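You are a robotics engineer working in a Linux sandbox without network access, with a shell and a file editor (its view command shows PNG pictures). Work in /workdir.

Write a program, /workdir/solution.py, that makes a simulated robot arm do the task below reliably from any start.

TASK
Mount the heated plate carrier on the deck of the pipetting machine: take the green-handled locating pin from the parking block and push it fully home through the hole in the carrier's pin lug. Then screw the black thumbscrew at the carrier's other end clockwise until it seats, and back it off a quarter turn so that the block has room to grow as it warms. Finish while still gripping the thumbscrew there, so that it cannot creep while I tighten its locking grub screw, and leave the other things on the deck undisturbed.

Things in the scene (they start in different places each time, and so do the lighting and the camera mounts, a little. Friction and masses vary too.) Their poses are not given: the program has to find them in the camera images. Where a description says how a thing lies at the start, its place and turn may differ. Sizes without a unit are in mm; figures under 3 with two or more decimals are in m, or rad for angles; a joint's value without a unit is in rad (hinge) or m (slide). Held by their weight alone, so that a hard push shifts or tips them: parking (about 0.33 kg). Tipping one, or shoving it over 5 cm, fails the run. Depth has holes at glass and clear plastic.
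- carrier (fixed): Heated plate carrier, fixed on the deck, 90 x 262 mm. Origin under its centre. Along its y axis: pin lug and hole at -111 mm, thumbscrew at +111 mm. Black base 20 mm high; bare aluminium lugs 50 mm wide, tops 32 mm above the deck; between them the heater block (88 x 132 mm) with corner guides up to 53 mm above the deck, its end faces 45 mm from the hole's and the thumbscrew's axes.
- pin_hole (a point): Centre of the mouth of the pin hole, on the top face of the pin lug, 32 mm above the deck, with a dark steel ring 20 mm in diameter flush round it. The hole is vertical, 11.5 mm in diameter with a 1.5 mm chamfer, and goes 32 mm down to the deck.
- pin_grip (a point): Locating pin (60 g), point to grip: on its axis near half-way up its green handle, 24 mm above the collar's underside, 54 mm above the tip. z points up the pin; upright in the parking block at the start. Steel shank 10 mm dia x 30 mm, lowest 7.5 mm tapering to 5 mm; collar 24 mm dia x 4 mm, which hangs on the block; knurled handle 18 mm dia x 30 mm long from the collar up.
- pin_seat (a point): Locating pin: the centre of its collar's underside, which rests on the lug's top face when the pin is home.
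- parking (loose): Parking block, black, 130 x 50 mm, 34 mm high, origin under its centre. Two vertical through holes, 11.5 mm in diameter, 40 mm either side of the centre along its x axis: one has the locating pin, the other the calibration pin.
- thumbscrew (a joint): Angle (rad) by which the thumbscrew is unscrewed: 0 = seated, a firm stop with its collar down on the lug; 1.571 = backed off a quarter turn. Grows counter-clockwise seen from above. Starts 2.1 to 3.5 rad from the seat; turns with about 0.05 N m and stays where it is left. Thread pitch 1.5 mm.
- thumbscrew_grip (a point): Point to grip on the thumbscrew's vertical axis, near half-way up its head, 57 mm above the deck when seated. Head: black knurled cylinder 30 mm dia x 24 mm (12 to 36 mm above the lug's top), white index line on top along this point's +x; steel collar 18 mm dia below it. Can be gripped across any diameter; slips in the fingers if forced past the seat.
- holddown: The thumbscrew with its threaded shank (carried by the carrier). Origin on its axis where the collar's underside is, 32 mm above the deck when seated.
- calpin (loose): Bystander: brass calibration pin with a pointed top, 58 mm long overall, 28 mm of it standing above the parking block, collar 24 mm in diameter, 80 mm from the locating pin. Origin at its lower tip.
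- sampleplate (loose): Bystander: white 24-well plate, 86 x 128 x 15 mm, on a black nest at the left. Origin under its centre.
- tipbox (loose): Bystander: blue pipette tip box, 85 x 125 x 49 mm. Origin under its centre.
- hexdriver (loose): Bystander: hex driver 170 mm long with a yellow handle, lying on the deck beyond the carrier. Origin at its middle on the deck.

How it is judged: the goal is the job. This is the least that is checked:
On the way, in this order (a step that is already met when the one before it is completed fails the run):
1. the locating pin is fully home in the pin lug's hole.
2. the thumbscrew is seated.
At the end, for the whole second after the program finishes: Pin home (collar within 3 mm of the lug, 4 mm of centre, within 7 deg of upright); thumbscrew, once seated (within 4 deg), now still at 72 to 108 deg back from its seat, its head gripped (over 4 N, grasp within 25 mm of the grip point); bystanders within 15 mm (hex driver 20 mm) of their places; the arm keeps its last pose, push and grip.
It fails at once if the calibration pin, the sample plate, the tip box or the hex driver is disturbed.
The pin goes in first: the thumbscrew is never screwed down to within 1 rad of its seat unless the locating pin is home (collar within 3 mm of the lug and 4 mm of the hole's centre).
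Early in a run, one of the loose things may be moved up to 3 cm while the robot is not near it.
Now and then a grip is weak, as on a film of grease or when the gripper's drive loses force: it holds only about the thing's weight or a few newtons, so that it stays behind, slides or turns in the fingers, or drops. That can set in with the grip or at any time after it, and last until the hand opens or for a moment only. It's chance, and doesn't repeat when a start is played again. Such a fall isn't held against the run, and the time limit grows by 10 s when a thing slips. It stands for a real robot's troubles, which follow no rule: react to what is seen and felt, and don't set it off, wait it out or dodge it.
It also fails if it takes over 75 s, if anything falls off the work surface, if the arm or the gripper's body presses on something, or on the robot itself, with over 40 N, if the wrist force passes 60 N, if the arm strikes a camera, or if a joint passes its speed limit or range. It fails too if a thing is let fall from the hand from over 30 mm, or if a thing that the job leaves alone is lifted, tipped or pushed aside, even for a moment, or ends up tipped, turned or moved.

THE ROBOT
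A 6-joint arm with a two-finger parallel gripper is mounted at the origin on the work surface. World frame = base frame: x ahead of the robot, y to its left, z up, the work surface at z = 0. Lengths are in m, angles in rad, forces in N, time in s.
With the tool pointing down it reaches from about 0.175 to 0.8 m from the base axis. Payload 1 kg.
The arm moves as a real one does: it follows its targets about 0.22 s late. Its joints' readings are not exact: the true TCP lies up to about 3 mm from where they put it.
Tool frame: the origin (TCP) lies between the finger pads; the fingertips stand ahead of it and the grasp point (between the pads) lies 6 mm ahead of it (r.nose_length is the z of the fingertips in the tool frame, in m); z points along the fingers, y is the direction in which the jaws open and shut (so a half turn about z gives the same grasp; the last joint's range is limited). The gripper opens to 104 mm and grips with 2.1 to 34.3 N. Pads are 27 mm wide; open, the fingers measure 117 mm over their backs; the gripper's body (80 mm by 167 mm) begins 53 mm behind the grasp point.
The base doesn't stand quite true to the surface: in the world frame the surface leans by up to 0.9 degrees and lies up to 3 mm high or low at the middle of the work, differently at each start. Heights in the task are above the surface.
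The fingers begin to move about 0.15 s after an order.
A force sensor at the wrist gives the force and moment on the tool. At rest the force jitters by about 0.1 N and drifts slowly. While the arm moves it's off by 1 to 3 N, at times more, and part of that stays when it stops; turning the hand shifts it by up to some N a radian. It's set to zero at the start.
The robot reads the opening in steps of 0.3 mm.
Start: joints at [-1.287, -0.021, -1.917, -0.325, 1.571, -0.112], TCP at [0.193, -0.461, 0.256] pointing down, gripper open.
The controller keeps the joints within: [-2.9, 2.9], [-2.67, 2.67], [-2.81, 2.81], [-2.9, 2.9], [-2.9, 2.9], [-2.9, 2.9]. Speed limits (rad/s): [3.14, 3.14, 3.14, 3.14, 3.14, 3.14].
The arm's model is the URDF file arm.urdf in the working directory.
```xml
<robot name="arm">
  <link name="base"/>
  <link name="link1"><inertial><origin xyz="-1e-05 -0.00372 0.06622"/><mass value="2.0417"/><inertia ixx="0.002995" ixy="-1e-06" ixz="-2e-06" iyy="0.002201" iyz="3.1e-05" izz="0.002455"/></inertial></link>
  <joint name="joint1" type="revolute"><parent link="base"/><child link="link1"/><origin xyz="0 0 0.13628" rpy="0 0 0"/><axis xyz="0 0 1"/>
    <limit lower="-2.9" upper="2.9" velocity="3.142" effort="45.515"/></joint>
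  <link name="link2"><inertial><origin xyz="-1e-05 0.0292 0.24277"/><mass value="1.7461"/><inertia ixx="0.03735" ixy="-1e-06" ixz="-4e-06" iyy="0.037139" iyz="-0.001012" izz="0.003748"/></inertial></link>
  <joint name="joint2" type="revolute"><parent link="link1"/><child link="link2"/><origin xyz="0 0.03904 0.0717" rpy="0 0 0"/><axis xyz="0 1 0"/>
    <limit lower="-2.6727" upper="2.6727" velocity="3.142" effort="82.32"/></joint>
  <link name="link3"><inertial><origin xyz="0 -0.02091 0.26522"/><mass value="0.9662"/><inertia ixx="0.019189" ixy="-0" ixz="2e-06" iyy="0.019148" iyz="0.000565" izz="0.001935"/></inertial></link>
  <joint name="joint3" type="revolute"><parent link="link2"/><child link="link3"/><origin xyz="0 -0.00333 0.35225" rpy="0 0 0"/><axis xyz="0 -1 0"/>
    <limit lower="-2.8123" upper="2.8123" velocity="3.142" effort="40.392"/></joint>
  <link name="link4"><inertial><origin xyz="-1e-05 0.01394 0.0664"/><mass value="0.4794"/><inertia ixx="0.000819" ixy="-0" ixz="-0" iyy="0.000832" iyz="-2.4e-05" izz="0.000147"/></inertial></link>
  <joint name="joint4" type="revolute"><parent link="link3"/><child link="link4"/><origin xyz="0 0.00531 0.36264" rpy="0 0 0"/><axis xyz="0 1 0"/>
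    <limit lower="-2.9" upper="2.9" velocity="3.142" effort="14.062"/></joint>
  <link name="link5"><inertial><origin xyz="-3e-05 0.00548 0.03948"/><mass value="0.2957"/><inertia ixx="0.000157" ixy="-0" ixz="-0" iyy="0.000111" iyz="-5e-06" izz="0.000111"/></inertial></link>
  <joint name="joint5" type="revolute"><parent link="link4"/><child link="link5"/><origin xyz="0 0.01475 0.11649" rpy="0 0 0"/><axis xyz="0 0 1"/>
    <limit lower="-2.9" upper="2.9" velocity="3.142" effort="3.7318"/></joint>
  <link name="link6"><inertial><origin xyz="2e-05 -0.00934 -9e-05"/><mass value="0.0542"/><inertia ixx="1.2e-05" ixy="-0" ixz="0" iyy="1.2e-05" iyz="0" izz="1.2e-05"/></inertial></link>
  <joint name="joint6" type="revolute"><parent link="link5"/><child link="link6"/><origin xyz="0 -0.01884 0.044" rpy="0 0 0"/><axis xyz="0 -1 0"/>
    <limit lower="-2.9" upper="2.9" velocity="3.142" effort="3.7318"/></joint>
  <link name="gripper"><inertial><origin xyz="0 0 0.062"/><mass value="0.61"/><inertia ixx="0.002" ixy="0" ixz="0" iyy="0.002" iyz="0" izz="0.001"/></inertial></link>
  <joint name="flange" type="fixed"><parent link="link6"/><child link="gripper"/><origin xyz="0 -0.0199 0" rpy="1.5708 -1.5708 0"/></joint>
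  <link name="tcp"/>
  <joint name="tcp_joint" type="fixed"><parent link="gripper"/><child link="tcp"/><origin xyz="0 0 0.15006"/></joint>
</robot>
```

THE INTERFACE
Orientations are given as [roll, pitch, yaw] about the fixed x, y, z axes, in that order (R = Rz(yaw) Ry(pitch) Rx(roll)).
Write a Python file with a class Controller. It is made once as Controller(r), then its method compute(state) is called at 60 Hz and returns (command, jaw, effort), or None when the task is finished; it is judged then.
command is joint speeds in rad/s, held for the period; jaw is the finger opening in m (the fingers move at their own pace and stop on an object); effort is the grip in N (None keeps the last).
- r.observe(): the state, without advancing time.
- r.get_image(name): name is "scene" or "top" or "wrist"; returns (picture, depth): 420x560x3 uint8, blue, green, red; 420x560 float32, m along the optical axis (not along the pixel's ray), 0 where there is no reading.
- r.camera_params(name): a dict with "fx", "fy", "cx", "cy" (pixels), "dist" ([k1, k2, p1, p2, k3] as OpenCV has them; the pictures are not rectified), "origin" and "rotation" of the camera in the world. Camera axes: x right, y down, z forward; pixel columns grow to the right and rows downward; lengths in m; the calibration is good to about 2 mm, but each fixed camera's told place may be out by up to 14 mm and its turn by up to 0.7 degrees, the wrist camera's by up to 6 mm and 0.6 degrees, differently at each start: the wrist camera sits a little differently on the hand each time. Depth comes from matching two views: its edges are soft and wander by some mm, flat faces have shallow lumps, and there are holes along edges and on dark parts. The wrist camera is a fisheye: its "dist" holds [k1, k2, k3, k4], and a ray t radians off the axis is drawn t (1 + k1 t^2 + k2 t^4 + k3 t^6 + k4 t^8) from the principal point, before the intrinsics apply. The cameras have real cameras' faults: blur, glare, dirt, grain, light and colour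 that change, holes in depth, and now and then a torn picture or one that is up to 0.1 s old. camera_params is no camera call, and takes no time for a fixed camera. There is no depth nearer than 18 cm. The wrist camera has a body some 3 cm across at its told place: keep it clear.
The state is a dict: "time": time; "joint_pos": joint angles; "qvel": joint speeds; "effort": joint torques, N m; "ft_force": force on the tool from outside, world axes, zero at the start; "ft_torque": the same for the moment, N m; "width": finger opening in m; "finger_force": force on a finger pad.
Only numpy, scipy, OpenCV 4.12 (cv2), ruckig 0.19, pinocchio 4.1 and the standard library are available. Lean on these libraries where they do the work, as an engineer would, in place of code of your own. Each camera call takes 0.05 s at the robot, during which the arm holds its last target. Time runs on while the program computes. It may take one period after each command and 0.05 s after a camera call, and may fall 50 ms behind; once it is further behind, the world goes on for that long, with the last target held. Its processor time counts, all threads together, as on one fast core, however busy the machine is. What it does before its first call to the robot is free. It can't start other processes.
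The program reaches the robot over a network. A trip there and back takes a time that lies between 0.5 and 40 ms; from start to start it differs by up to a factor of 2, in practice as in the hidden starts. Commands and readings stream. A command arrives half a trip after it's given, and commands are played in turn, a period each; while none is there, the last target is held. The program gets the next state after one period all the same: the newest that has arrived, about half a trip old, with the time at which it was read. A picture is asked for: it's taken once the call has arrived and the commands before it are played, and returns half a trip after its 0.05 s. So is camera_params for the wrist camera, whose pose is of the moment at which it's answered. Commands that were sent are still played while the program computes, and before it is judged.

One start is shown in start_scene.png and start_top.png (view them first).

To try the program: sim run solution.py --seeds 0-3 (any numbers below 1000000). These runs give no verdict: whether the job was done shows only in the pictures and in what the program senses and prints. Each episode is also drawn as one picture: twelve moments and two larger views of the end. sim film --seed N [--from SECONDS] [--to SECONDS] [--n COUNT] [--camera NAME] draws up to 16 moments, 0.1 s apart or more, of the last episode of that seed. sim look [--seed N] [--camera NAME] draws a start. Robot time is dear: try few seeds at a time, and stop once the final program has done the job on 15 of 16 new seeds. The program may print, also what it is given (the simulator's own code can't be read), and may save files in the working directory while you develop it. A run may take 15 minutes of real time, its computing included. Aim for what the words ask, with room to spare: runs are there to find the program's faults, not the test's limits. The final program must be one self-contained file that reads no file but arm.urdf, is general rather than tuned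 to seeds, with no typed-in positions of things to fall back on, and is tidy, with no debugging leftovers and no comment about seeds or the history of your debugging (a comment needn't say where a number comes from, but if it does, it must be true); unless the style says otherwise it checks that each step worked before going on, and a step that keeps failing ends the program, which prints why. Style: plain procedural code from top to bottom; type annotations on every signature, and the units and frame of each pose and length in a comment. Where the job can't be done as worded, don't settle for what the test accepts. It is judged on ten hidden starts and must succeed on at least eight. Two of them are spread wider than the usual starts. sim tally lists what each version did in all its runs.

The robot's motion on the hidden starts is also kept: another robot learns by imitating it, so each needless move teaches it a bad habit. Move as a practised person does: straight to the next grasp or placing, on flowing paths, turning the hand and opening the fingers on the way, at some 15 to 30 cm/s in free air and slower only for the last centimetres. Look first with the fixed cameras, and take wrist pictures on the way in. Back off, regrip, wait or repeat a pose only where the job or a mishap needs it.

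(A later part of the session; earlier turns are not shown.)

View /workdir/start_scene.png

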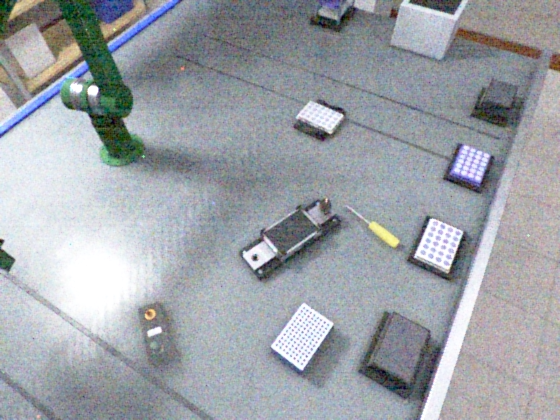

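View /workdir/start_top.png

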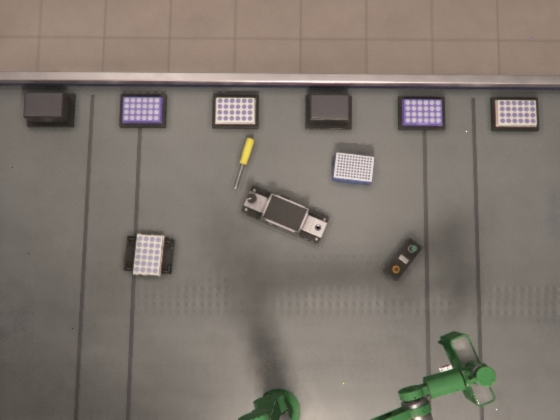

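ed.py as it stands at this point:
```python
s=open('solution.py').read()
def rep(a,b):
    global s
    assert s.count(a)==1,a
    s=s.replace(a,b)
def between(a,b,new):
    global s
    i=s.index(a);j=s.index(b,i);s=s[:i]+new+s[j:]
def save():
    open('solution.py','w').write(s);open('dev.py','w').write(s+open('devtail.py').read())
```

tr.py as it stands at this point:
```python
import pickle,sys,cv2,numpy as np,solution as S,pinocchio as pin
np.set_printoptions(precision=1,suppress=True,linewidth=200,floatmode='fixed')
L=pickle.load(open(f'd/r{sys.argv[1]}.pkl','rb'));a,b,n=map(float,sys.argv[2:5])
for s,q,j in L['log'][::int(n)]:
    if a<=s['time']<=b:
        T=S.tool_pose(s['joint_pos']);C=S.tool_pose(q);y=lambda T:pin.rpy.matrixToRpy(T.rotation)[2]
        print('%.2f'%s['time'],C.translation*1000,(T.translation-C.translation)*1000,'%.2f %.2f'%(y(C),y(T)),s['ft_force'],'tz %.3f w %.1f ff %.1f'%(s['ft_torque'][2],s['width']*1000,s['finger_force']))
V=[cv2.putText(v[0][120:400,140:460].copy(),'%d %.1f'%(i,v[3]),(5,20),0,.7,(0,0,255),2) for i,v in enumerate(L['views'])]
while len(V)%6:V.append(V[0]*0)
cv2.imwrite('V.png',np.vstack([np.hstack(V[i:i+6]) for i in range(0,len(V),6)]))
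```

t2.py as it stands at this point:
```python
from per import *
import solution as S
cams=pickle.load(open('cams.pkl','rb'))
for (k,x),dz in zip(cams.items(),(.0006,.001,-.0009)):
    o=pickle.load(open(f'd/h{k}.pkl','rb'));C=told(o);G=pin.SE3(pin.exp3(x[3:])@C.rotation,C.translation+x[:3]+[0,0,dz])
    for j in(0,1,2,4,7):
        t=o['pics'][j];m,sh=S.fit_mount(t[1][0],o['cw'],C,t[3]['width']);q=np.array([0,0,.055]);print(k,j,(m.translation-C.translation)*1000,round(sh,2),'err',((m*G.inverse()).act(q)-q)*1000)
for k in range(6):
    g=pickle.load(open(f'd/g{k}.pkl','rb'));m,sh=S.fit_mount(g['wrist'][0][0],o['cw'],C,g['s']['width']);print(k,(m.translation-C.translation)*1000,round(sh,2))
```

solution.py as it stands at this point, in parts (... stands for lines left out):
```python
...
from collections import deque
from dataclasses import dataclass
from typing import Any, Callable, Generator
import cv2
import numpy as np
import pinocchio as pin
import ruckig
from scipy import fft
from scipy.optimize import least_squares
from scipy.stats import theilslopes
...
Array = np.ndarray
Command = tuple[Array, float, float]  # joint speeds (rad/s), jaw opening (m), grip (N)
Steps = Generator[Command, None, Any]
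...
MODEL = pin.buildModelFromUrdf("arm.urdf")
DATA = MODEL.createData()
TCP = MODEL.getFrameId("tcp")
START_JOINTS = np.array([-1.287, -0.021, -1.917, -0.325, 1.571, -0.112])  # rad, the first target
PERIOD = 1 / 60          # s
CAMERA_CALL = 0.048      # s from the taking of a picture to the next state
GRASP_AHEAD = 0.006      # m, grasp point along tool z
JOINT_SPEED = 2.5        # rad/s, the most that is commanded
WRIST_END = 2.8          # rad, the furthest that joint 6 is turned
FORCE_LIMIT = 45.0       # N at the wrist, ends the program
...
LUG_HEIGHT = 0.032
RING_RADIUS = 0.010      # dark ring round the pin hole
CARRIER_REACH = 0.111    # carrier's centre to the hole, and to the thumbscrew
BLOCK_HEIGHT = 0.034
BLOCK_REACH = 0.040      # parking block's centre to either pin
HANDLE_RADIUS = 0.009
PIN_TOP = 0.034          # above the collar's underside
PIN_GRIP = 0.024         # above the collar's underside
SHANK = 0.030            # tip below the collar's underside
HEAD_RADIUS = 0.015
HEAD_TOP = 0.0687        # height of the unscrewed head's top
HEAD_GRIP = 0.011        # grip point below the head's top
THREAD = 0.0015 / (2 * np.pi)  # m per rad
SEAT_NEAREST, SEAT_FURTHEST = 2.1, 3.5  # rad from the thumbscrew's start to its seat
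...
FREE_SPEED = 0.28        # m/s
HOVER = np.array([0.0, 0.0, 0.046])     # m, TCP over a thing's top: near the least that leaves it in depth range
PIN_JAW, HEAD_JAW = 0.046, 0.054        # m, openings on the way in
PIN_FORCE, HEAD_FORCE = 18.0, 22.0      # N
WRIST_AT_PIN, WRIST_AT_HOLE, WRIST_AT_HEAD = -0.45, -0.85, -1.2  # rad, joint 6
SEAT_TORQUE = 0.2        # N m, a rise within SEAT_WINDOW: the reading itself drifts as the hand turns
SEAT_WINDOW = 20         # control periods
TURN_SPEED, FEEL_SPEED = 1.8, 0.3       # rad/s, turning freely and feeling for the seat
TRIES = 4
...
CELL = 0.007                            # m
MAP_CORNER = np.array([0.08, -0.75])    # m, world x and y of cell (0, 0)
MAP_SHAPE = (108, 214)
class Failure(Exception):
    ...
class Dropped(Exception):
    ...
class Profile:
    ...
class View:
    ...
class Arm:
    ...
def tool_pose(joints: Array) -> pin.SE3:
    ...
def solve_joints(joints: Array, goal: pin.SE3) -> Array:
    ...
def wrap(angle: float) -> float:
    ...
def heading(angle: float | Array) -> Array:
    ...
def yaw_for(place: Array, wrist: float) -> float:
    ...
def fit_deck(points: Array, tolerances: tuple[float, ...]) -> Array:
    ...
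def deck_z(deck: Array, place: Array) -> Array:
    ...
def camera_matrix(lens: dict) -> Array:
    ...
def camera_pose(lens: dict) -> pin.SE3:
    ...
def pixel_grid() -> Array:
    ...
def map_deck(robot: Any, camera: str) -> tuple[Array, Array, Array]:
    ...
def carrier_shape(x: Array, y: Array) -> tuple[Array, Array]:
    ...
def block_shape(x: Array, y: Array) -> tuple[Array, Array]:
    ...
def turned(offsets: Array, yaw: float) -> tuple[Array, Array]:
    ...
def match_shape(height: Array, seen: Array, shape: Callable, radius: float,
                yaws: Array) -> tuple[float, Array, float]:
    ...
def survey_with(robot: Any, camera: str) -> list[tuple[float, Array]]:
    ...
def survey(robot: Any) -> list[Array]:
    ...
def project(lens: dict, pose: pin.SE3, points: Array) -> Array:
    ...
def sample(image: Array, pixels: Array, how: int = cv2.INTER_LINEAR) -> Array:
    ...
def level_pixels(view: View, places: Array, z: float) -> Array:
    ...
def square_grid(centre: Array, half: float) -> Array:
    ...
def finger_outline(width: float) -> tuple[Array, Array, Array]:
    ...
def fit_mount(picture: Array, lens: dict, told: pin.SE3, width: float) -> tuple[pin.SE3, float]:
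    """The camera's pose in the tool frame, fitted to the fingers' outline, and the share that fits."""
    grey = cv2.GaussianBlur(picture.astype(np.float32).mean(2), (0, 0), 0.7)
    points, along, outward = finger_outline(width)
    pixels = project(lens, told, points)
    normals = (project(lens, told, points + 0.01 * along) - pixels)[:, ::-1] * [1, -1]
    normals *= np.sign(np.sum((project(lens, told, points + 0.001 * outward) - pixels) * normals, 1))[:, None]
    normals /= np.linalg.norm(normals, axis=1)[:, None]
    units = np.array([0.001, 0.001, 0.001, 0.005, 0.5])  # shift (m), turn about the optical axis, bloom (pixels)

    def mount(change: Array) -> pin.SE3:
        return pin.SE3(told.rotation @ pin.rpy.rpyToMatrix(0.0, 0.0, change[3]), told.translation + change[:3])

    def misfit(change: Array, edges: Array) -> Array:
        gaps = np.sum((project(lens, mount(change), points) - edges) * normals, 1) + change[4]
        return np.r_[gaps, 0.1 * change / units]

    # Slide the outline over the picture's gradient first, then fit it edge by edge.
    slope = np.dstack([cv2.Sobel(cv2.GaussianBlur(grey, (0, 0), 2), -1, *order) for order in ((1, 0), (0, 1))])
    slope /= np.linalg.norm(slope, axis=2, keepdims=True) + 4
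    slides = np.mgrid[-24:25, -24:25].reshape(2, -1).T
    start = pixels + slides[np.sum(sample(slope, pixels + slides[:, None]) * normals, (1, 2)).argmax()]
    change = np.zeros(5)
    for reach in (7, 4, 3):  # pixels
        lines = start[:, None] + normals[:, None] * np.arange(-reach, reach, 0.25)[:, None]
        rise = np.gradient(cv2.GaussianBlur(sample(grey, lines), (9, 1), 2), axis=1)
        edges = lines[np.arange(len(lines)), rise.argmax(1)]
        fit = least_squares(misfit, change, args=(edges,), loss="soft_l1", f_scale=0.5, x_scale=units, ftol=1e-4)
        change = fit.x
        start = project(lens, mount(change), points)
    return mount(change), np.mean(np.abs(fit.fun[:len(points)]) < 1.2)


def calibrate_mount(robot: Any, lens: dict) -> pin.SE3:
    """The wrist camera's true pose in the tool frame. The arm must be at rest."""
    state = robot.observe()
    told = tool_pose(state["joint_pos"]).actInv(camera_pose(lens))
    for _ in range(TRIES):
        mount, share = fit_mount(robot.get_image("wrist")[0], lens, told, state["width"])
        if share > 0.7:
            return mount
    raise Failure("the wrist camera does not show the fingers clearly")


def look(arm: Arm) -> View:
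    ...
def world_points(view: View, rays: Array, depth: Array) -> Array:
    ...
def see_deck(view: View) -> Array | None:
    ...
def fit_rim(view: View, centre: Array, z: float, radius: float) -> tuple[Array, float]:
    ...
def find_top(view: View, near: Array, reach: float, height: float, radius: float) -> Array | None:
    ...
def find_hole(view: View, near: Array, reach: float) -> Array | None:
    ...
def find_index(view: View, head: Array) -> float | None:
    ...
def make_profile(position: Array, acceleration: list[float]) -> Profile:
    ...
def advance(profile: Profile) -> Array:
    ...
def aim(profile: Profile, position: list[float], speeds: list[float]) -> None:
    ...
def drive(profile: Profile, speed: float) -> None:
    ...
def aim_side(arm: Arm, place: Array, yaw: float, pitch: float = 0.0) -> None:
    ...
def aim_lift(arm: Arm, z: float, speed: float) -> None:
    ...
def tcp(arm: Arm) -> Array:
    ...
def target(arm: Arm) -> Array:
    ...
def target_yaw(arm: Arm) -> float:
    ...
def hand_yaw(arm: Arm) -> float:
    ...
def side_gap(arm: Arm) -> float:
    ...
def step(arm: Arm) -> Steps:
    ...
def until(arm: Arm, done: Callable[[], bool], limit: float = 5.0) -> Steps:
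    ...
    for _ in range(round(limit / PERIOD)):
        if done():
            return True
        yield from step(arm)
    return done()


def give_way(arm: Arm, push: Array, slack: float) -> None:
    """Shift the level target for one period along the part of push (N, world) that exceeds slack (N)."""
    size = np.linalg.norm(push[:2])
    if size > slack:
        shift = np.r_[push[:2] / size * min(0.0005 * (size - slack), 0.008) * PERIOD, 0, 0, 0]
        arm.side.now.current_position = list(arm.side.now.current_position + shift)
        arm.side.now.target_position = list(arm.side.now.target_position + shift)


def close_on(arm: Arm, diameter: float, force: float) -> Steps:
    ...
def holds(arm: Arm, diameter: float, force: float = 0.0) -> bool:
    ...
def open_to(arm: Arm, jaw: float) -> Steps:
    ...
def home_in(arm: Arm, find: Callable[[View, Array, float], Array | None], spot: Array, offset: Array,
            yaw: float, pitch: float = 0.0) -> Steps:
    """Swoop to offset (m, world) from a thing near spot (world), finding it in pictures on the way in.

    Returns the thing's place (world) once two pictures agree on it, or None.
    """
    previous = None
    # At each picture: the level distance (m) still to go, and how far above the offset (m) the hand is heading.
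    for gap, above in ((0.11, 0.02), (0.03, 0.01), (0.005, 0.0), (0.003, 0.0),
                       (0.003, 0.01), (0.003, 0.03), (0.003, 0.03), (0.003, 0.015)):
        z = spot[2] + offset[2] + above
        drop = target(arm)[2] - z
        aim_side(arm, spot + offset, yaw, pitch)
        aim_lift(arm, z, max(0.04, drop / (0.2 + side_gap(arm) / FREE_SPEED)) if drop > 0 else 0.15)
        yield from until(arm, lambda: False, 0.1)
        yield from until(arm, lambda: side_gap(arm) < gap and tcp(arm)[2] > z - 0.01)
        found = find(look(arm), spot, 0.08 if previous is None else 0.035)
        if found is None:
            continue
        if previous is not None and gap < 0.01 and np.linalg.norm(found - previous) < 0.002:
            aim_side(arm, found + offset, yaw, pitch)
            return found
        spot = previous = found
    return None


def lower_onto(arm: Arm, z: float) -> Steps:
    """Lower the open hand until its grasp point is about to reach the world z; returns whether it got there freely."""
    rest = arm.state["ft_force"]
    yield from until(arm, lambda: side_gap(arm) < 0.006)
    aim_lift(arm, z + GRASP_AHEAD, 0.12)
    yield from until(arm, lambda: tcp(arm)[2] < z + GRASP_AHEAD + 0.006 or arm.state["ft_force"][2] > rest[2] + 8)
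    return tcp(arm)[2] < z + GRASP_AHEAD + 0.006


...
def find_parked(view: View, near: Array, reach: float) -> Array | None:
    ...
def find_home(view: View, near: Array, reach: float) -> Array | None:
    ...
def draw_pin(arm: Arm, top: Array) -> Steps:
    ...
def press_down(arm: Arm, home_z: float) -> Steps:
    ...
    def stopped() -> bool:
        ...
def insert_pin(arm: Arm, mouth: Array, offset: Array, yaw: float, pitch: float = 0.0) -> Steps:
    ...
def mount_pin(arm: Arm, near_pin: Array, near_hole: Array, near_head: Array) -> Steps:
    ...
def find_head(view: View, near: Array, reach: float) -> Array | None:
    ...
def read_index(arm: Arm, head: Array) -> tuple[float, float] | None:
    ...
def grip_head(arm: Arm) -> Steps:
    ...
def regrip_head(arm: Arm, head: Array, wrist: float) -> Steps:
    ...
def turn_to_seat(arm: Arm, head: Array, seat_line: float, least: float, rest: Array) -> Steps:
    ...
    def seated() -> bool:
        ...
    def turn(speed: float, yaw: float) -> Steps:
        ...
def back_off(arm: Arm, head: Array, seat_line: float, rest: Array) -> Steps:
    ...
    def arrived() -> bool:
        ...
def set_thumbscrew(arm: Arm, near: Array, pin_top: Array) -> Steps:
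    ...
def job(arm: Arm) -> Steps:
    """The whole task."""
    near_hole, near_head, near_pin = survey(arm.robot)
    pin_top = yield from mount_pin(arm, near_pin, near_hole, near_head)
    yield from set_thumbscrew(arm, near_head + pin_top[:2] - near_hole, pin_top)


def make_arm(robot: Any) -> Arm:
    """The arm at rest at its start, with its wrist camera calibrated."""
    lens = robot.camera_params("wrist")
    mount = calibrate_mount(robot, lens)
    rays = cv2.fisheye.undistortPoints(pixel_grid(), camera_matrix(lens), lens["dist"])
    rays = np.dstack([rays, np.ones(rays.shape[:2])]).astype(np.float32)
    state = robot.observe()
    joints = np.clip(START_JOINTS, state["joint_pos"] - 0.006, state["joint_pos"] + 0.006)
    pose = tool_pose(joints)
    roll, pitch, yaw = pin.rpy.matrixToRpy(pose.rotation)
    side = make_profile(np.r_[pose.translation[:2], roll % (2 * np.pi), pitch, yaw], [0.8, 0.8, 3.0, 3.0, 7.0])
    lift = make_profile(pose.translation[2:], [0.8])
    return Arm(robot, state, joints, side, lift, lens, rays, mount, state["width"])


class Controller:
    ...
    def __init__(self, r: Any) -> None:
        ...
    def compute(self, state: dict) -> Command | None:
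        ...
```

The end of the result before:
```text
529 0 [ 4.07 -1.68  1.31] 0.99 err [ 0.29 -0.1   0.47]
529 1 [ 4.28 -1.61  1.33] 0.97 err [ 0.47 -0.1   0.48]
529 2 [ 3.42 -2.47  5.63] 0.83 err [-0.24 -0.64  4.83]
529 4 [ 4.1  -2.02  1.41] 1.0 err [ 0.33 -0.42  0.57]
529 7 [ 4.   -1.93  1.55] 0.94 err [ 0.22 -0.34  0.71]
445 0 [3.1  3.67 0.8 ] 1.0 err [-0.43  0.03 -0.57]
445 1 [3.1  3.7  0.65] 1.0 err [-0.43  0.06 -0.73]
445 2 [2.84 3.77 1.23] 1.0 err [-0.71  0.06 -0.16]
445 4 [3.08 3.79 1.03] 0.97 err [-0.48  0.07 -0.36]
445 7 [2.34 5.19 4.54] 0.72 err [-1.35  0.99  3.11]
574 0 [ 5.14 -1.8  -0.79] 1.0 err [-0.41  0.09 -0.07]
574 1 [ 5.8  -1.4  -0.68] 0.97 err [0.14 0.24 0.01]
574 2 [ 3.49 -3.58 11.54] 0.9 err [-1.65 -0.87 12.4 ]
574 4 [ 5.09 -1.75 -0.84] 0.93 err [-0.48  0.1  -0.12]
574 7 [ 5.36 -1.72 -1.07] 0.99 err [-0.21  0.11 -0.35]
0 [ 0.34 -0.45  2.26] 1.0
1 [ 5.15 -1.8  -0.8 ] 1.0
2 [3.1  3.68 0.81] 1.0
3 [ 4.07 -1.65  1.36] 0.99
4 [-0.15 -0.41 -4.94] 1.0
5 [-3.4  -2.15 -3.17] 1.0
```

```bash
cd /workdir; python - <<'E'
from ed import *
between("    slides = np.mgrid","        rise = np.grad",'''    shifts = np.mgrid[-8:8.1:0.8, -8:8.1:0.8, -8:8.1:2].reshape(3, -1).T * 0.001  # m
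    scores = np.sum(sample(slope, project(lens, told, points - shifts[:, None])) * normals, (1, 2))
    change = np.r_[shifts[scores.argmax()], 0.0, 0.0]
    for reach in (4, 3):  # pixels
        steps = np.arange(-reach, reach, 0.25)
        lines = project(lens, mount(change), points)[:, None] + normals[:, None] * steps[:, None]
''')
rep("        start = project(lens, mount(change), points)\n","")
rep("Slide the outline over the picture's gradient first, then fit it edge by edge.","Search the shifts for the best match to the picture's gradient, then fit edge by edge.")
save()
E
sed -i 's/for j in(0,1,2,4,7)/for j in(0,1,2,3,4,5,7,8,15,16,17)/' t2.py; python t2.py
```

```text
529 0 [ 4.07 -1.65  1.34] 0.99 err [ 0.28 -0.09  0.5 ]
529 1 [ 4.26 -1.63  1.29] 0.97 err [ 0.46 -0.11  0.44]
529 2 [ 3.48 -2.46  5.95] 0.86 err [-0.18 -0.65  5.15]
529 3 [ 1.95 -3.97 15.92] 0.9 err [-1.37 -1.47 15.24]
529 4 [ 4.09 -2.03  1.37] 1.0 err [ 0.33 -0.42  0.54]
529 5 [ 4.14 -1.99  1.38] 1.0 err [ 0.37 -0.41  0.54]
529 7 [ 3.99 -1.91  1.74] 0.94 err [ 0.21 -0.33  0.9 ]
529 8 [ 4.08 -2.08  1.65] 1.0 err [ 0.33 -0.44  0.82]
529 15 [ 4.12 -1.95  1.59] 1.0 err [ 0.34 -0.37  0.75]
529 16 [ 4.56 -2.1   0.92] 0.9 err [ 0.78 -0.52  0.08]
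529 17 [ 4.58 -1.59  1.85] 0.81 err [ 0.71 -0.21  0.98]
445 0 [3.1  3.66 0.8 ] 1.0 err [-0.43  0.03 -0.58]
445 1 [3.09 3.69 0.67] 1.0 err [-0.44  0.05 -0.71]
445 2 [2.84 3.76 1.14] 1.0 err [-0.71  0.05 -0.25]
445 3 [2.92 3.77 1.22] 0.99 err [-0.64  0.06 -0.17]
445 4 [3.11 3.77 1.03] 0.99 err [-0.44  0.06 -0.36]
445 5 [3.12 3.84 1.2 ] 0.94 err [-0.44  0.11 -0.19]
445 7 [2.27 5.59 5.63] 0.76 err [-1.46  1.24  4.19]
445 8 [3.1  3.76 0.89] 0.96 err [-0.46  0.03 -0.5 ]
445 15 [3.06 3.77 1.12] 1.0 err [-0.49  0.06 -0.27]
445 16 [1.57 2.02 8.34] 0.78 err [-1.77 -0.98  7.03]
445 17 [ 1.17  2.38 11.85] 0.74 err [-2.23 -0.83 10.51]
574 0 [ 5.14 -1.81 -0.78] 1.0 err [-0.4   0.08 -0.05]
574 1 [ 5.81 -1.37 -0.7 ] 0.96 err [ 0.14  0.25 -0.01]
574 2 [ 3.52 -3.66 11.75] 0.9 err [-1.6  -0.91 12.62]
574 3 [ 3.51 -3.61 11.89] 0.82 err [-1.65 -0.94 12.74]
574 4 [ 5.15 -1.75 -0.82] 0.93 err [-0.41  0.1  -0.11]
574 5 [ 4.85 -1.6  -0.39] 0.86 err [-0.75  0.16  0.31]
574 7 [ 5.33 -1.74 -0.98] 0.99 err [-0.23  0.11 -0.26]
574 8 [ 5.07 -1.63  0.03] 0.93 err [-0.49  0.23  0.75]
574 15 [ 5.15 -1.68 -0.74] 1.0 err [-0.43  0.13 -0.03]
574 16 [ 2.65 -1.23  0.71] 0.69 err [-2.75  0.96  1.48]
574 17 [ 3.4  -0.69  2.08] 0.68 err [-2.18  1.11  2.79]
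0 [ 0.35 -0.4   2.28] 1.0
1 [ 5.16 -1.81 -0.8 ] 1.0
2 [3.1  3.66 0.67] 1.0
3 [ 4.07 -1.69  1.31] 0.99
4 [-0.16 -0.43 -4.92] 1.0
5 [-3.39 -2.15 -3.18] 1.0
```

```bash
cd /workdir; python - <<'E'
from ed import *
between("def calibrate_mount","def look(","")
rep("def lower_onto(",'''def calibrate_mount(arm: Arm, near_pin: Array) -> Steps:
    """Correct the wrist camera's told mount from a picture of the fingers against the bare deck.

    If something dark lies behind them, further pictures are taken on the way to near_pin (world x, y).
    """
    aim_side(arm, near_pin, yaw_for(near_pin, WRIST_AT_PIN))
    best, best_share = None, 0.7
    for _ in range(6):
        mount, share = fit_mount(look(arm).picture, arm.lens, arm.mount, arm.state["width"])
        if share > best_share and np.linalg.norm(mount.translation - arm.mount.translation) < 0.01:
            best, best_share = mount, share
        if best_share > 0.93:
            break
        yield from pause(arm, 0.2)
    if best is None:
        raise Failure("the wrist camera does not show the fingers clearly")
    arm.mount = best


def lower_onto(''')
rep("def give_way(",'''def pause(arm: Arm, duration: float) -> Steps:
    """Play the motion for duration (s)."""
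    yield from until(arm, lambda: False, duration)


def give_way(''')
rep("yield from until(arm, lambda: False, 0.1)","yield from pause(arm, 0.1)")
rep("picture.astype(np.float32).mean(2), (0, 0), 0.7","picture.mean(2), (0, 0), 0.7")
rep("    mount = calibrate_mount(robot, lens)\n","")
rep('''    joints = np.clip''','''    mount = tool_pose(state["joint_pos"]).actInv(camera_pose(lens))
    joints = np.clip''')
rep("The arm at rest at its start, with its wrist camera calibrated.","The arm at rest at its start, with its wrist camera's mount as told.")
rep("    pin_top = yield from mount_pin","    yield from calibrate_mount(arm, near_pin)\n    pin_top = yield from mount_pin")
save()
E
cat > run.sh <<'E'
sim run ${2:-dev.py} --seeds $1 > last.txt; grep -v "find_\|drawn\|printed\|survey" last.txt | sed 's/peaks (forces.*limit)://' ; grep -c "None" last.txt
E
sh run.sh 4-15
```

```text
seed 4: ran (15.82 s, 0.13 s of it while the program computed)
   {'wrist_N': 13.58, 'joint_speed': 0.57}
     0.00 fit_mount v0 (array([ 0.0841, -0.0118, -0.1349]), np.float64(1.0))
      press left 0.0
      carrier x -0.375 ecc [-0.4 -0.9]
    Done: pin home, thumbscrew held 92 deg back from its seat.
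      END angle from carrier x: 91.9 ff 22.00095444917679
    saved 464_389 t 14.4583
seed 5: ran (15.44 s, 0.17 s of it while the program computed)
   {'wrist_N': 13.42, 'joint_speed': 0.57}
     0.00 fit_mount v0 (array([ 0.0809, -0.0135, -0.1331]), np.float64(1.0))
      press left -0.1
      carrier x -0.193 ecc [ 0.3 -2.8]
    Done: pin home, thumbscrew held 92 deg back from its seat.
      END angle from carrier x: 91.3 ff 22.007153928279877
    saved 410_301 t 14.0417
seed 6: ran (16.84 s, 0.12 s of it while the program computed)
   {'wrist_N': 20.52, 'joint_speed': 0.57}
     0.00 fit_mount v0 (array([ 0.085 , -0.0137, -0.1258]), np.float64(1.0))
      press left 0.0
      carrier x -0.112 ecc [-0.2 -1.3]
    Done: pin home, thumbscrew held 94 deg back from its seat.
      END angle from carrier x: 91.3 ff 21.993902027606964
    saved 677_228 t 15.4917
seed 7: ran (16.45 s, 0.17 s of it while the program computed)
   {'wrist_N': 14.23, 'joint_speed': 0.57}
     0.00 fit_mount v0 (array([ 0.0851, -0.0102, -0.1287]), np.float64(1.0))
      press left -0.0
      carrier x -0.250 ecc [ 0.9 -1.5]
    Done: pin home, thumbscrew held 91 deg back from its seat.
      END angle from carrier x: 91.5 ff 21.988325715065002
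    saved 526_368 t 15.1
seed 8: ran (16.16 s, 0.11 s of it while the program computed)
   {'wrist_N': 13.46, 'joint_speed': 0.57}
     0.00 fit_mount v0 (array([ 0.0864, -0.0102, -0.1289]), np.float64(1.0))
      press left -0.4
      carrier x 0.263 ecc [-0.3 -2.7]
    Done: pin home, thumbscrew held 90 deg back from its seat.
      END angle from carrier x: 90.7 ff 21.99887216091156
    saved 483_221 t 14.75
seed 9: ran (16.3 s, 0.16 s of it while the program computed)
   {'wrist_N': 16.32, 'joint_speed': 0.57}
     0.00 fit_mount v0 (array([ 0.0848, -0.0144, -0.1288]), np.float64(1.0))
      press left -0.0
      carrier x 0.253 ecc [-0.7 -2.6]
    Done: pin home, thumbscrew held 94 deg back from its seat.
      END angle from carrier x: 92.3 ff 22.003149390220642
    saved 483_344 t 14.95
seed 10: ran (15.85 s, 0.05 s of it while the program computed)
   {'wrist_N': 16.46, 'joint_speed': 0.57}
     0.00 fit_mount v0 (array([ 0.0887, -0.0077, -0.1331]), np.float64(1.0))
      press left -0.1
      carrier x -0.316 ecc [-0.6 -2.1]
    Done: pin home, thumbscrew held 90 deg back from its seat.
      END angle from carrier x: 89.5 ff 21.9966521859169
    saved 520_284 t 14.5
seed 11: ran (16.24 s, 0.16 s of it while the program computed)
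   {'wrist_N': 17.25, 'joint_speed': 0.57}
     0.00 fit_mount v0 (array([ 0.0897, -0.0141, -0.1318]), np.float64(1.0))
      press left 0.1
      carrier x -0.428 ecc [-0.6 -2. ]
    Done: pin home, thumbscrew held 90 deg back from its seat.
      END angle from carrier x: 91.0 ff 21.997795701026917
    saved 525_332 t 14.8917
seed 12: ran (15.51 s, 0.19 s of it while the program computed)
   {'wrist_N': 20.09, 'joint_speed': 0.57}
     0.00 fit_mount v0 (array([ 0.083 , -0.0112, -0.1267]), np.float64(1.0))
      press left -0.1
      carrier x -0.285 ecc [ 1.5 -3.4]
    Done: pin home, thumbscrew held 90 deg back from its seat.
      END angle from carrier x: 88.6 ff 22.005552649497986
    saved 369_292 t 14.0917
seed 13: ran (16.23 s, 0.12 s of it while the program computed)
   {'wrist_N': 25.24, 'joint_speed': 0.57}
     0.00 fit_mount v0 (array([ 0.0852, -0.0151, -0.1277]), np.float64(1.0))
      press left 3.6
      carrier x -0.214 ecc [-0.  -2.8]
    Done: pin home, thumbscrew held 92 deg back from its seat.
      END angle from carrier x: 90.6 ff 22.00001835823059
    saved 427_207 t 14.8833
seed 14: ran (17.11 s, 0.16 s of it while the program computed)
   {'wrist_N': 18.59, 'joint_speed': 0.57}
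     0.00 fit_mount v0 (array([ 0.0877, -0.013 , -0.1292]), np.float64(0.9861111111111112))
      press left -0.1
      carrier x 0.323 ecc [-0.4 -4. ]
    Done: pin home, thumbscrew held 91 deg back from its seat.
      END angle from carrier x: 90.4 ff 21.99883371591568
    saved 558_249 t 15.7583
seed 15: ran (15.71 s, 0.13 s of it while the program computed)
   {'wrist_N': 13.67, 'joint_speed': 0.57}
     0.00 fit_mount v0 (array([ 0.084 , -0.0062, -0.1264]), np.float64(1.0))
      press left -0.2
      carrier x -0.409 ecc [ 0.7 -2.1]
    Done: pin home, thumbscrew held 90 deg back from its seat.
      END angle from carrier x: 89.3 ff 21.997982561588287
    saved 432_344 t 14.3583
12 run
5
```

```bash
cd /workdir; grep -B1 -A1 None last.txt; grep -A22 "^seed 13" last.txt | head -24; python tr.py 427_207 2.3 8.2 4; python - <<'E'
import pickle,glob,numpy as np,solution as S
for f in sorted(glob.glob('d/r*.pkl')):
    L=pickle.load(open(f,'rb'));w=np.array([(s['time'],s['width'],s['finger_force']) for s,q,j in L['log'] if j==0])
    k=(w[:,2]>0)&(w[:,2]<16);print(f,k.sum(),w[k][:3].round(3).tolist())
E
```

View /workdir/V.png

```text
     8.49 find_top v7 [ 0.4739 -0.0239  0.0701]
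     9.09 find_top v8 None
     9.44 find_top v9 [0.4986 0.1967 0.0728]
--
     8.60 find_top v7 [ 0.6195 -0.0204  0.0689]
     9.22 find_top v8 None
     9.57 find_top v9 [0.6746 0.1953 0.0742]
--
     7.65 find_top v7 [ 0.4486 -0.0916  0.0684]
     8.27 find_top v8 None
     8.62 find_top v9 [0.5113 0.1212 0.0699]
--
     8.31 find_top v9 [0.4653 0.0002 0.0677]
     8.93 find_top v10 None
     9.28 find_top v11 [0.5121 0.2157 0.0708]
--
     7.79 find_top v7 [ 0.6138 -0.1249  0.0646]
     8.39 find_top v8 None
     8.74 find_top v9 [0.7022 0.0793 0.0694]
seed 13: ran (16.23 s, 0.12 s of it while the program computed)
  peaks (forces smoothed over 0.04 s; joint_speed as a share of its limit): {'wrist_N': 25.24, 'joint_speed': 0.57}
  printed:
     0.00 survey v-1 [array([0.4769, 0.0129]), array([0.5231, 0.2301]), array([ 0.4274, -0.2078])]
     0.00 fit_mount v0 (array([ 0.0852, -0.0151, -0.1277]), np.float64(1.0))
     1.50 find_top v1 [ 0.4211 -0.2133  0.0675]
     1.81 find_top v2 [ 0.4195 -0.2163  0.0686]
     1.96 find_top v3 [ 0.4249 -0.2101  0.0639]
     2.11 find_top v4 [ 0.4187 -0.2162  0.0687]
     2.61 find_top v5 [ 0.4195 -0.2167  0.0691]
     5.16 find_hole v6 [0.4639 0.0007 0.0331]
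     5.42 find_hole v7 [ 0.4645 -0.0015  0.0332]
     5.59 find_hole v8 [ 0.4644 -0.0024  0.0332]
      press left 3.6
     8.31 find_top v9 [0.4653 0.0002 0.0677]
     8.93 find_top v10 None
     9.28 find_top v11 [0.5121 0.2157 0.0708]
     9.50 find_top v12 [0.5122 0.2154 0.0707]
     10.60 find_index v13 2.6610682304964026
      carrier x -0.214 ecc [-0.  -2.8]
     13.12 find_index v14 6.050293377570472
     14.87 find_index v15 1.3663059929559134
    Done: pin home, thumbscrew held 92 deg back from its seat.
--
2.34 [ 420.7 -216.3  110.6] [ 2.4  3.4 10.8] -0.01 -0.02 [ 0.8 -1.3 -0.1] tz 0.030 w 46.0 ff 0.0
2.41 [ 419.1 -216.3  113.2] [3.4 2.1 4.2] -0.01 -0.02 [ 0.5 -0.8  0.1] tz 0.021 w 46.0 ff 0.0
2.48 [ 418.7 -216.2  117.6] [ 2.8  1.0 -2.9] -0.00 -0.01 [ 0.9 -0.8 -0.2] tz 0.015 w 46.0 ff 0.0
2.54 [ 418.7 -216.2  121.9] [ 1.6 -0.0 -8.0] -0.00 -0.01 [ 0.7 -0.5  0.3] tz 0.010 w 46.0 ff 0.0
2.61 [ 418.7 -216.2  124.3] [ 0.5 -1.1 -9.7] -0.00 -0.01 [ 0.8 -0.5  0.2] tz 0.023 w 46.0 ff 0.0
2.73 [ 419.0 -216.4  124.1] [-1.0 -0.3 -6.0] -0.00 -0.01 [ 1.1 -0.8  0.0] tz 0.021 w 46.0 ff 0.0
2.79 [ 419.4 -216.7  120.5] [-1.3  0.3 -0.3] -0.00 -0.01 [ 0.7 -0.4  0.3] tz 0.012 w 46.0 ff 0.0
2.86 [ 419.5 -216.7  113.9] [-0.8  0.4  7.7] -0.00 -0.00 [ 1.0 -0.8  0.5] tz 0.016 w 46.0 ff 0.0
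2.92 [ 419.5 -216.7  106.0] [-0.2  0.6 15.5] -0.00 -0.00 [ 0.5 -0.7  0.2] tz 0.020 w 46.0 ff 0.0
2.99 [ 419.5 -216.7   98.0] [ 1.3  0.5 21.8] -0.00 -0.00 [ 0.8 -0.9  0.4] tz 0.016 w 46.0 ff 0.0
3.06 [ 419.5 -216.7   90.0] [ 1.4 -0.3 25.2] -0.00 -0.00 [ 0.4 -0.8  0.4] tz 0.012 w 46.0 ff 0.0
3.12 [ 419.5 -216.7   82.0] [ 1.2 -0.3 26.5] -0.00 -0.00 [-0.5 -1.0  0.9] tz 0.016 w 46.0 ff 0.0
3.19 [ 419.5 -216.7   74.2] [ 1.4  0.1 26.9] -0.00 -0.00 [ 0.6 -0.9  0.2] tz 0.020 w 46.0 ff 0.0
3.26 [ 419.5 -216.7   68.3] [ 1.5  0.2 25.4] -0.00 -0.00 [ 0.8 -1.0  0.9] tz 0.024 w 46.0 ff 0.0
3.33 [ 419.5 -216.7   65.6] [ 1.5  0.2 20.6] -0.00 -0.00 [ 0.3 -0.5 -0.1] tz 0.016 w 46.0 ff 0.0
3.39 [ 419.5 -216.7   65.1] [ 1.3  0.3 14.2] -0.00 -0.00 [ 0.6 -1.1 -0.8] tz 0.031 w 46.0 ff 0.0
3.46 [ 419.5 -216.7   65.1] [1.1 0.4 8.9] -0.00 -0.00 [ 0.5 -0.3 -0.0] tz 0.020 w 46.0 ff 0.0
3.52 [ 419.5 -216.7   65.1] [0.9 0.3 5.4] -0.00 -0.00 [ 0.4 -0.2  0.1] tz 0.031 w 46.0 ff 0.0
3.59 [ 419.5 -216.7   65.1] [0.8 0.2 3.2] -0.00 -0.00 [ 1.0 -0.5 -0.0] tz 0.028 w 46.0 ff 0.0
3.66 [ 419.5 -216.7   65.1] [0.7 0.1 2.0] -0.00 -0.00 [ 1.0 -0.7  0.2] tz 0.018 w 46.0 ff 0.0
3.73 [ 419.5 -216.7   65.1] [0.6 0.1 1.2] -0.00 -0.00 [ 0.5 -0.6  0.0] tz 0.012 w 39.7 ff 0.0
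3.79 [ 419.5 -216.7   65.1] [ 0.5 -0.0  0.8] -0.00 -0.00 [ 0.7 -0.6  0.2] tz 0.024 w 23.8 ff 0.0
3.86 [ 419.5 -216.7   65.2] [ 0.6 -0.1  0.6] -0.00 -0.00 [ 0.5 -0.6  0.7] tz 0.027 w 17.5 ff 18.0
3.92 [ 419.5 -216.7   66.7] [ 0.7 -0.2 -1.0] -0.00 -0.00 [ 0.4 -0.5  1.4] tz 0.021 w 17.5 ff 18.0
3.99 [ 419.5 -216.7   71.4] [ 0.7 -0.2 -5.7] -0.00 -0.00 [ 0.5 -0.7  1.2] tz 0.017 w 17.5 ff 18.0
4.06 [ 419.5 -216.7   79.2] [  0.3   0.0 -13.4] -0.00 -0.00 [ 0.8 -1.0  0.3] tz 0.018 w 17.5 ff 18.0
4.12 [ 419.5 -216.7   88.4] [ -0.6   0.4 -21.4] -0.00 -0.00 [ 1.2 -1.2 -1.1] tz 0.037 w 17.5 ff 18.0
4.19 [ 419.5 -216.7   97.7] [ -1.4   0.8 -27.0] -0.00 -0.00 [ 0.8 -0.2 -1.5] tz 0.012 w 17.5 ff 18.0
4.26 [ 419.5 -216.7  107.1] [ -1.3   0.7 -30.0] -0.00 -0.00 [ 0.5 -1.1 -1.2] tz 0.030 w 17.5 ff 18.0
4.33 [ 419.6 -216.1  116.8] [ -1.3   0.0 -32.1] -0.00 -0.00 [ 1.0 -0.3 -0.7] tz 0.025 w 17.5 ff 18.0
4.39 [ 420.4 -213.1  126.8] [ -1.9  -3.0 -33.8] 0.01 -0.00 [ 0.9 -1.0 -0.2] tz 0.013 w 17.5 ff 18.0
4.46 [ 422.0 -206.7  135.9] [ -3.5  -9.5 -33.9] 0.04 -0.00 [ 0.3 -1.7 -0.4] tz 0.027 w 17.5 ff 18.0
4.53 [ 424.5 -196.7  142.2] [ -6.2 -19.3 -30.9] 0.07 0.00 [ 0.4 -0.8 -0.5] tz 0.012 w 17.5 ff 18.0
4.59 [ 427.9 -183.1  145.2] [ -9.0 -30.5 -24.6] 0.13 0.01 [ 0.6 -1.7  0.2] tz 0.024 w 17.5 ff 18.0
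4.66 [ 432.1 -166.5  145.8] [-11.5 -41.2 -17.1] 0.19 0.04 [ 0.6 -0.4 -1.3] tz 0.023 w 17.5 ff 18.0
4.72 [ 436.6 -148.5  145.8] [-13.5 -50.1 -11.0] 0.26 0.07 [ 0.0 -2.2 -0.2] tz 0.025 w 17.8 ff 5.5
4.79 [ 441.2 -130.4  145.8] [-14.4 -56.4  -6.5] 0.33 0.11 [-0.3 -1.3 -0.5] tz 0.034 w 17.5 ff 18.0
4.86 [ 445.7 -112.3  145.8] [-14.4 -60.4  -3.2] 0.40 0.17 [-0.6 -0.3 -0.5] tz 0.023 w 17.5 ff 18.0
4.92 [450.3 -94.2 145.8] [-14.6 -62.6  -1.8] 0.47 0.23 [-0.1 -0.6 -0.5] tz 0.026 w 17.5 ff 18.0
4.99 [454.8 -76.1 145.8] [-14.7 -63.8  -1.1] 0.53 0.29 [-0.2 -1.3 -0.6] tz 0.034 w 17.5 ff 18.0
5.06 [459.4 -58.0 145.8] [-14.6 -64.4  -0.7] 0.60 0.36 [ 0.7 -1.6 -0.8] tz 0.036 w 17.5 ff 18.0
5.12 [463.9 -40.0 145.8] [-14.7 -64.2  -0.7] 0.67 0.43 [ 1.5 -1.0 -1.0] tz 0.032 w 17.5 ff 18.0
5.24 [468.1 -23.0 145.7] [-11.7 -49.3  -0.7] 0.74 0.55 [ 1.1 -0.2 -0.8] tz 0.033 w 17.5 ff 18.0
5.31 [470.9  -8.8 144.7] [-10.6 -46.4   0.5] 0.79 0.61 [ 1.9  0.5 -0.6] tz 0.042 w 17.5 ff 18.0
5.38 [471.1   1.8 142.3] [ -7.8 -44.1   2.9] 0.81 0.67 [ 1.5 -1.9 -0.4] tz 0.038 w 17.5 ff 18.0
5.44 [470.2   8.9 139.6] [ -4.2 -37.6   5.0] 0.82 0.71 [-0.1  0.7 -0.7] tz 0.047 w 17.5 ff 18.0
5.56 [469.3  12.4 136.3] [ -0.9 -21.5   6.0] 0.83 0.77 [ 1.3 -0.5 -0.5] tz 0.046 w 17.5 ff 18.0
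5.67 [468.5  12.4 132.3] [ 1.6 -9.6  8.2] 0.84 0.81 [ 1.1 -0.9 -0.8] tz 0.050 w 17.5 ff 18.0
5.74 [467.6   9.2 128.2] [ 2.7 -2.4 10.6] 0.85 0.82 [ 1.7 -0.9 -1.2] tz 0.054 w 17.5 ff 18.0
5.81 [466.7   4.6 125.0] [ 3.1  4.3 11.3] 0.86 0.83 [ 1.2  0.0 -0.3] tz 0.046 w 17.5 ff 18.0
5.88 [465.9   0.4 123.9] [3.2 8.7 9.1] 0.87 0.84 [ 1.2 -0.4 -0.1] tz 0.048 w 17.5 ff 18.0
5.94 [465.0  -1.6 123.9] [3.1 9.3 6.0] 0.87 0.85 [ 1.4 -0.2 -0.0] tz 0.039 w 17.5 ff 18.0
6.01 [464.8  -1.9 123.9] [2.5 7.0 3.5] 0.88 0.85 [ 1.4 -0.4 -0.3] tz 0.049 w 17.5 ff 18.0
6.08 [464.8  -1.9 123.9] [1.7 4.5 2.0] 0.88 0.86 [ 1.4 -0.5 -0.6] tz 0.039 w 17.5 ff 18.0
6.14 [464.8  -1.9 123.9] [1.1 2.2 1.2] 0.88 0.87 [ 1.5 -0.5 -0.7] tz 0.034 w 17.5 ff 18.0
6.21 [464.8  -1.9 123.3] [0.8 0.3 1.4] 0.88 0.87 [ 1.5 -0.3  0.1] tz 0.042 w 17.5 ff 18.0
6.28 [464.8  -1.9 120.3] [ 0.5 -1.3  4.0] 0.88 0.87 [ 1.7 -0.3  0.1] tz 0.042 w 17.5 ff 18.0
6.34 [464.8  -1.9 114.7] [ 0.6 -1.0  9.2] 0.88 0.87 [ 1.6 -0.6 -0.3] tz 0.043 w 17.5 ff 18.0
6.41 [464.8  -1.9 108.1] [ 0.6 -0.5 14.3] 0.88 0.87 [ 1.8 -0.6  0.2] tz 0.051 w 17.5 ff 18.0
6.47 [464.8  -1.9 101.4] [ 0.6  0.4 17.8] 0.88 0.88 [ 1.6 -1.0 -0.8] tz 0.055 w 17.5 ff 18.0
6.54 [464.8  -1.9  95.8] [ 0.5  1.4 18.8] 0.88 0.88 [ 2.6  0.1 -0.2] tz 0.053 w 17.5 ff 18.0
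6.61 [464.8  -1.9  92.3] [ 0.3  0.6 16.9] 0.88 0.88 [ 1.3 -0.9 -1.1] tz 0.036 w 17.5 ff 18.0
6.67 [464.8  -1.9  89.6] [ 0.2  1.0 14.0] 0.88 0.88 [ 1.2 -0.8 -1.4] tz 0.047 w 17.5 ff 18.0
6.74 [464.8  -1.9  86.9] [ 0.1  1.0 11.9] 0.88 0.88 [ 0.7 -1.3 -1.2] tz 0.042 w 17.5 ff 18.0
6.81 [464.8  -1.9  84.3] [ 0.2  0.8 10.7] 0.88 0.88 [ 1.6 -1.1 -0.3] tz 0.043 w 17.5 ff 18.0
6.88 [464.8  -1.9  81.6] [ 0.2  0.6 10.0] 0.88 0.88 [ 1.2 -0.6 -0.8] tz 0.045 w 17.5 ff 18.0
6.94 [464.8  -1.9  78.9] [0.3 0.5 9.6] 0.88 0.88 [ 0.9  0.0 -1.0] tz 0.044 w 17.5 ff 18.0
7.01 [464.8  -1.9  76.3] [0.3 0.4 9.4] 0.88 0.88 [ 2.1 -1.2 -0.5] tz 0.047 w 17.5 ff 18.0
7.08 [464.8  -1.9  73.6] [0.3 0.4 9.3] 0.88 0.88 [ 1.5 -0.8 -0.4] tz 0.056 w 17.5 ff 18.0
7.14 [464.8  -1.9  70.9] [0.3 0.3 9.2] 0.88 0.88 [ 1.6 -0.4 -0.5] tz 0.058 w 17.5 ff 18.0
7.21 [464.8  -1.9  68.3] [0.3 0.3 9.2] 0.88 0.88 [ 1.5 -0.3 -0.2] tz 0.054 w 17.5 ff 18.0
7.28 [464.8  -1.9  65.7] [0.3 0.3 9.0] 0.88 0.88 [ 1.2 -0.2 -0.4] tz 0.041 w 17.5 ff 18.0
7.34 [464.8  -1.9  64.3] [0.2 0.3 7.7] 0.88 0.88 [ 1.5 -0.5 -0.2] tz 0.049 w 17.5 ff 18.0
7.41 [464.8  -1.9  63.5] [0.2 0.3 5.9] 0.88 0.88 [ 1.1 -0.3 -0.3] tz 0.050 w 17.5 ff 18.0
7.47 [464.8  -1.9  62.7] [0.3 0.2 4.7] 0.88 0.88 [-0.8 -0.4  4.9] tz 0.044 w 17.5 ff 18.0
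7.54 [464.8  -1.9  62.6] [1.2 0.4 4.8] 0.88 0.87 [-9.5  1.8 17.2] tz 0.055 w 17.5 ff 18.1
7.61 [464.8  -1.9  64.2] [1.7 0.5 3.2] 0.88 0.87 [-14.0   2.4  22.3] tz 0.024 w 17.5 ff 18.3
7.67 [464.8  -1.9  66.5] [ 0.8 -1.4 -1.0] 0.88 0.87 [ 0.8 -0.9 -0.7] tz 0.037 w 23.8 ff 0.0
7.74 [464.8  -1.9  69.4] [ 0.5 -2.3 -4.8] 0.88 0.87 [ 1.6 -0.9  0.4] tz 0.050 w 39.5 ff 0.0
7.81 [464.8  -1.9  74.9] [ -0.2  -2.2 -10.7] 0.88 0.87 [ 1.5 -0.1 -0.3] tz 0.044 w 50.4 ff 0.0
7.88 [464.8  -1.9  83.4] [ -0.8  -1.6 -17.9] 0.88 0.87 [ 1.2 -0.4 -0.0] tz 0.031 w 53.2 ff 0.0
7.94 [464.8  -1.9  93.3] [ -1.3  -0.8 -24.8] 0.88 0.87 [ 1.4 -1.1 -0.3] tz 0.047 w 53.7 ff 0.0
8.01 [464.8  -1.9 103.3] [ -1.0  -0.3 -29.1] 0.88 0.87 [ 1.7 -1.1 -0.4] tz 0.054 w 54.0 ff 0.0
8.07 [464.8  -1.6 113.2] [ -0.7  -0.2 -31.7] 0.88 0.88 [ 1.0 -1.2 -0.0] tz 0.035 w 54.0 ff 0.0
8.14 [465.3   0.6 122.5] [ -0.9  -1.8 -32.5] 0.89 0.88 [ 1.8 -0.9 -0.0] tz 0.052 w 54.0 ff 0.0
d/r369_292.pkl 1 [[2.983, 0.019, 0.596]]
d/r410_301.pkl 0 []
d/r427_207.pkl 5 [[4.692, 0.018, 13.444], [4.708, 0.018, 7.604], [4.725, 0.018, 5.464]]
d/r432_344.pkl 0 []
d/r437_256.pkl 0 []
d/r439_421.pkl 0 []
d/r464_389.pkl 0 []
d/r483_221.pkl 1 [[3.242, 0.019, 0.746]]
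d/r483_344.pkl 1 [[10.5, 0.032, 0.538]]
d/r520_284.pkl 1 [[3.142, 0.019, 0.012]]
d/r525_332.pkl 1 [[3.317, 0.019, 1.003]]
d/r526_368.pkl 0 []
d/r539_260.pkl 0 []
d/r558_249.pkl 0 []
d/r584_224.pkl 0 []
d/r677_228.pkl 0 []
```

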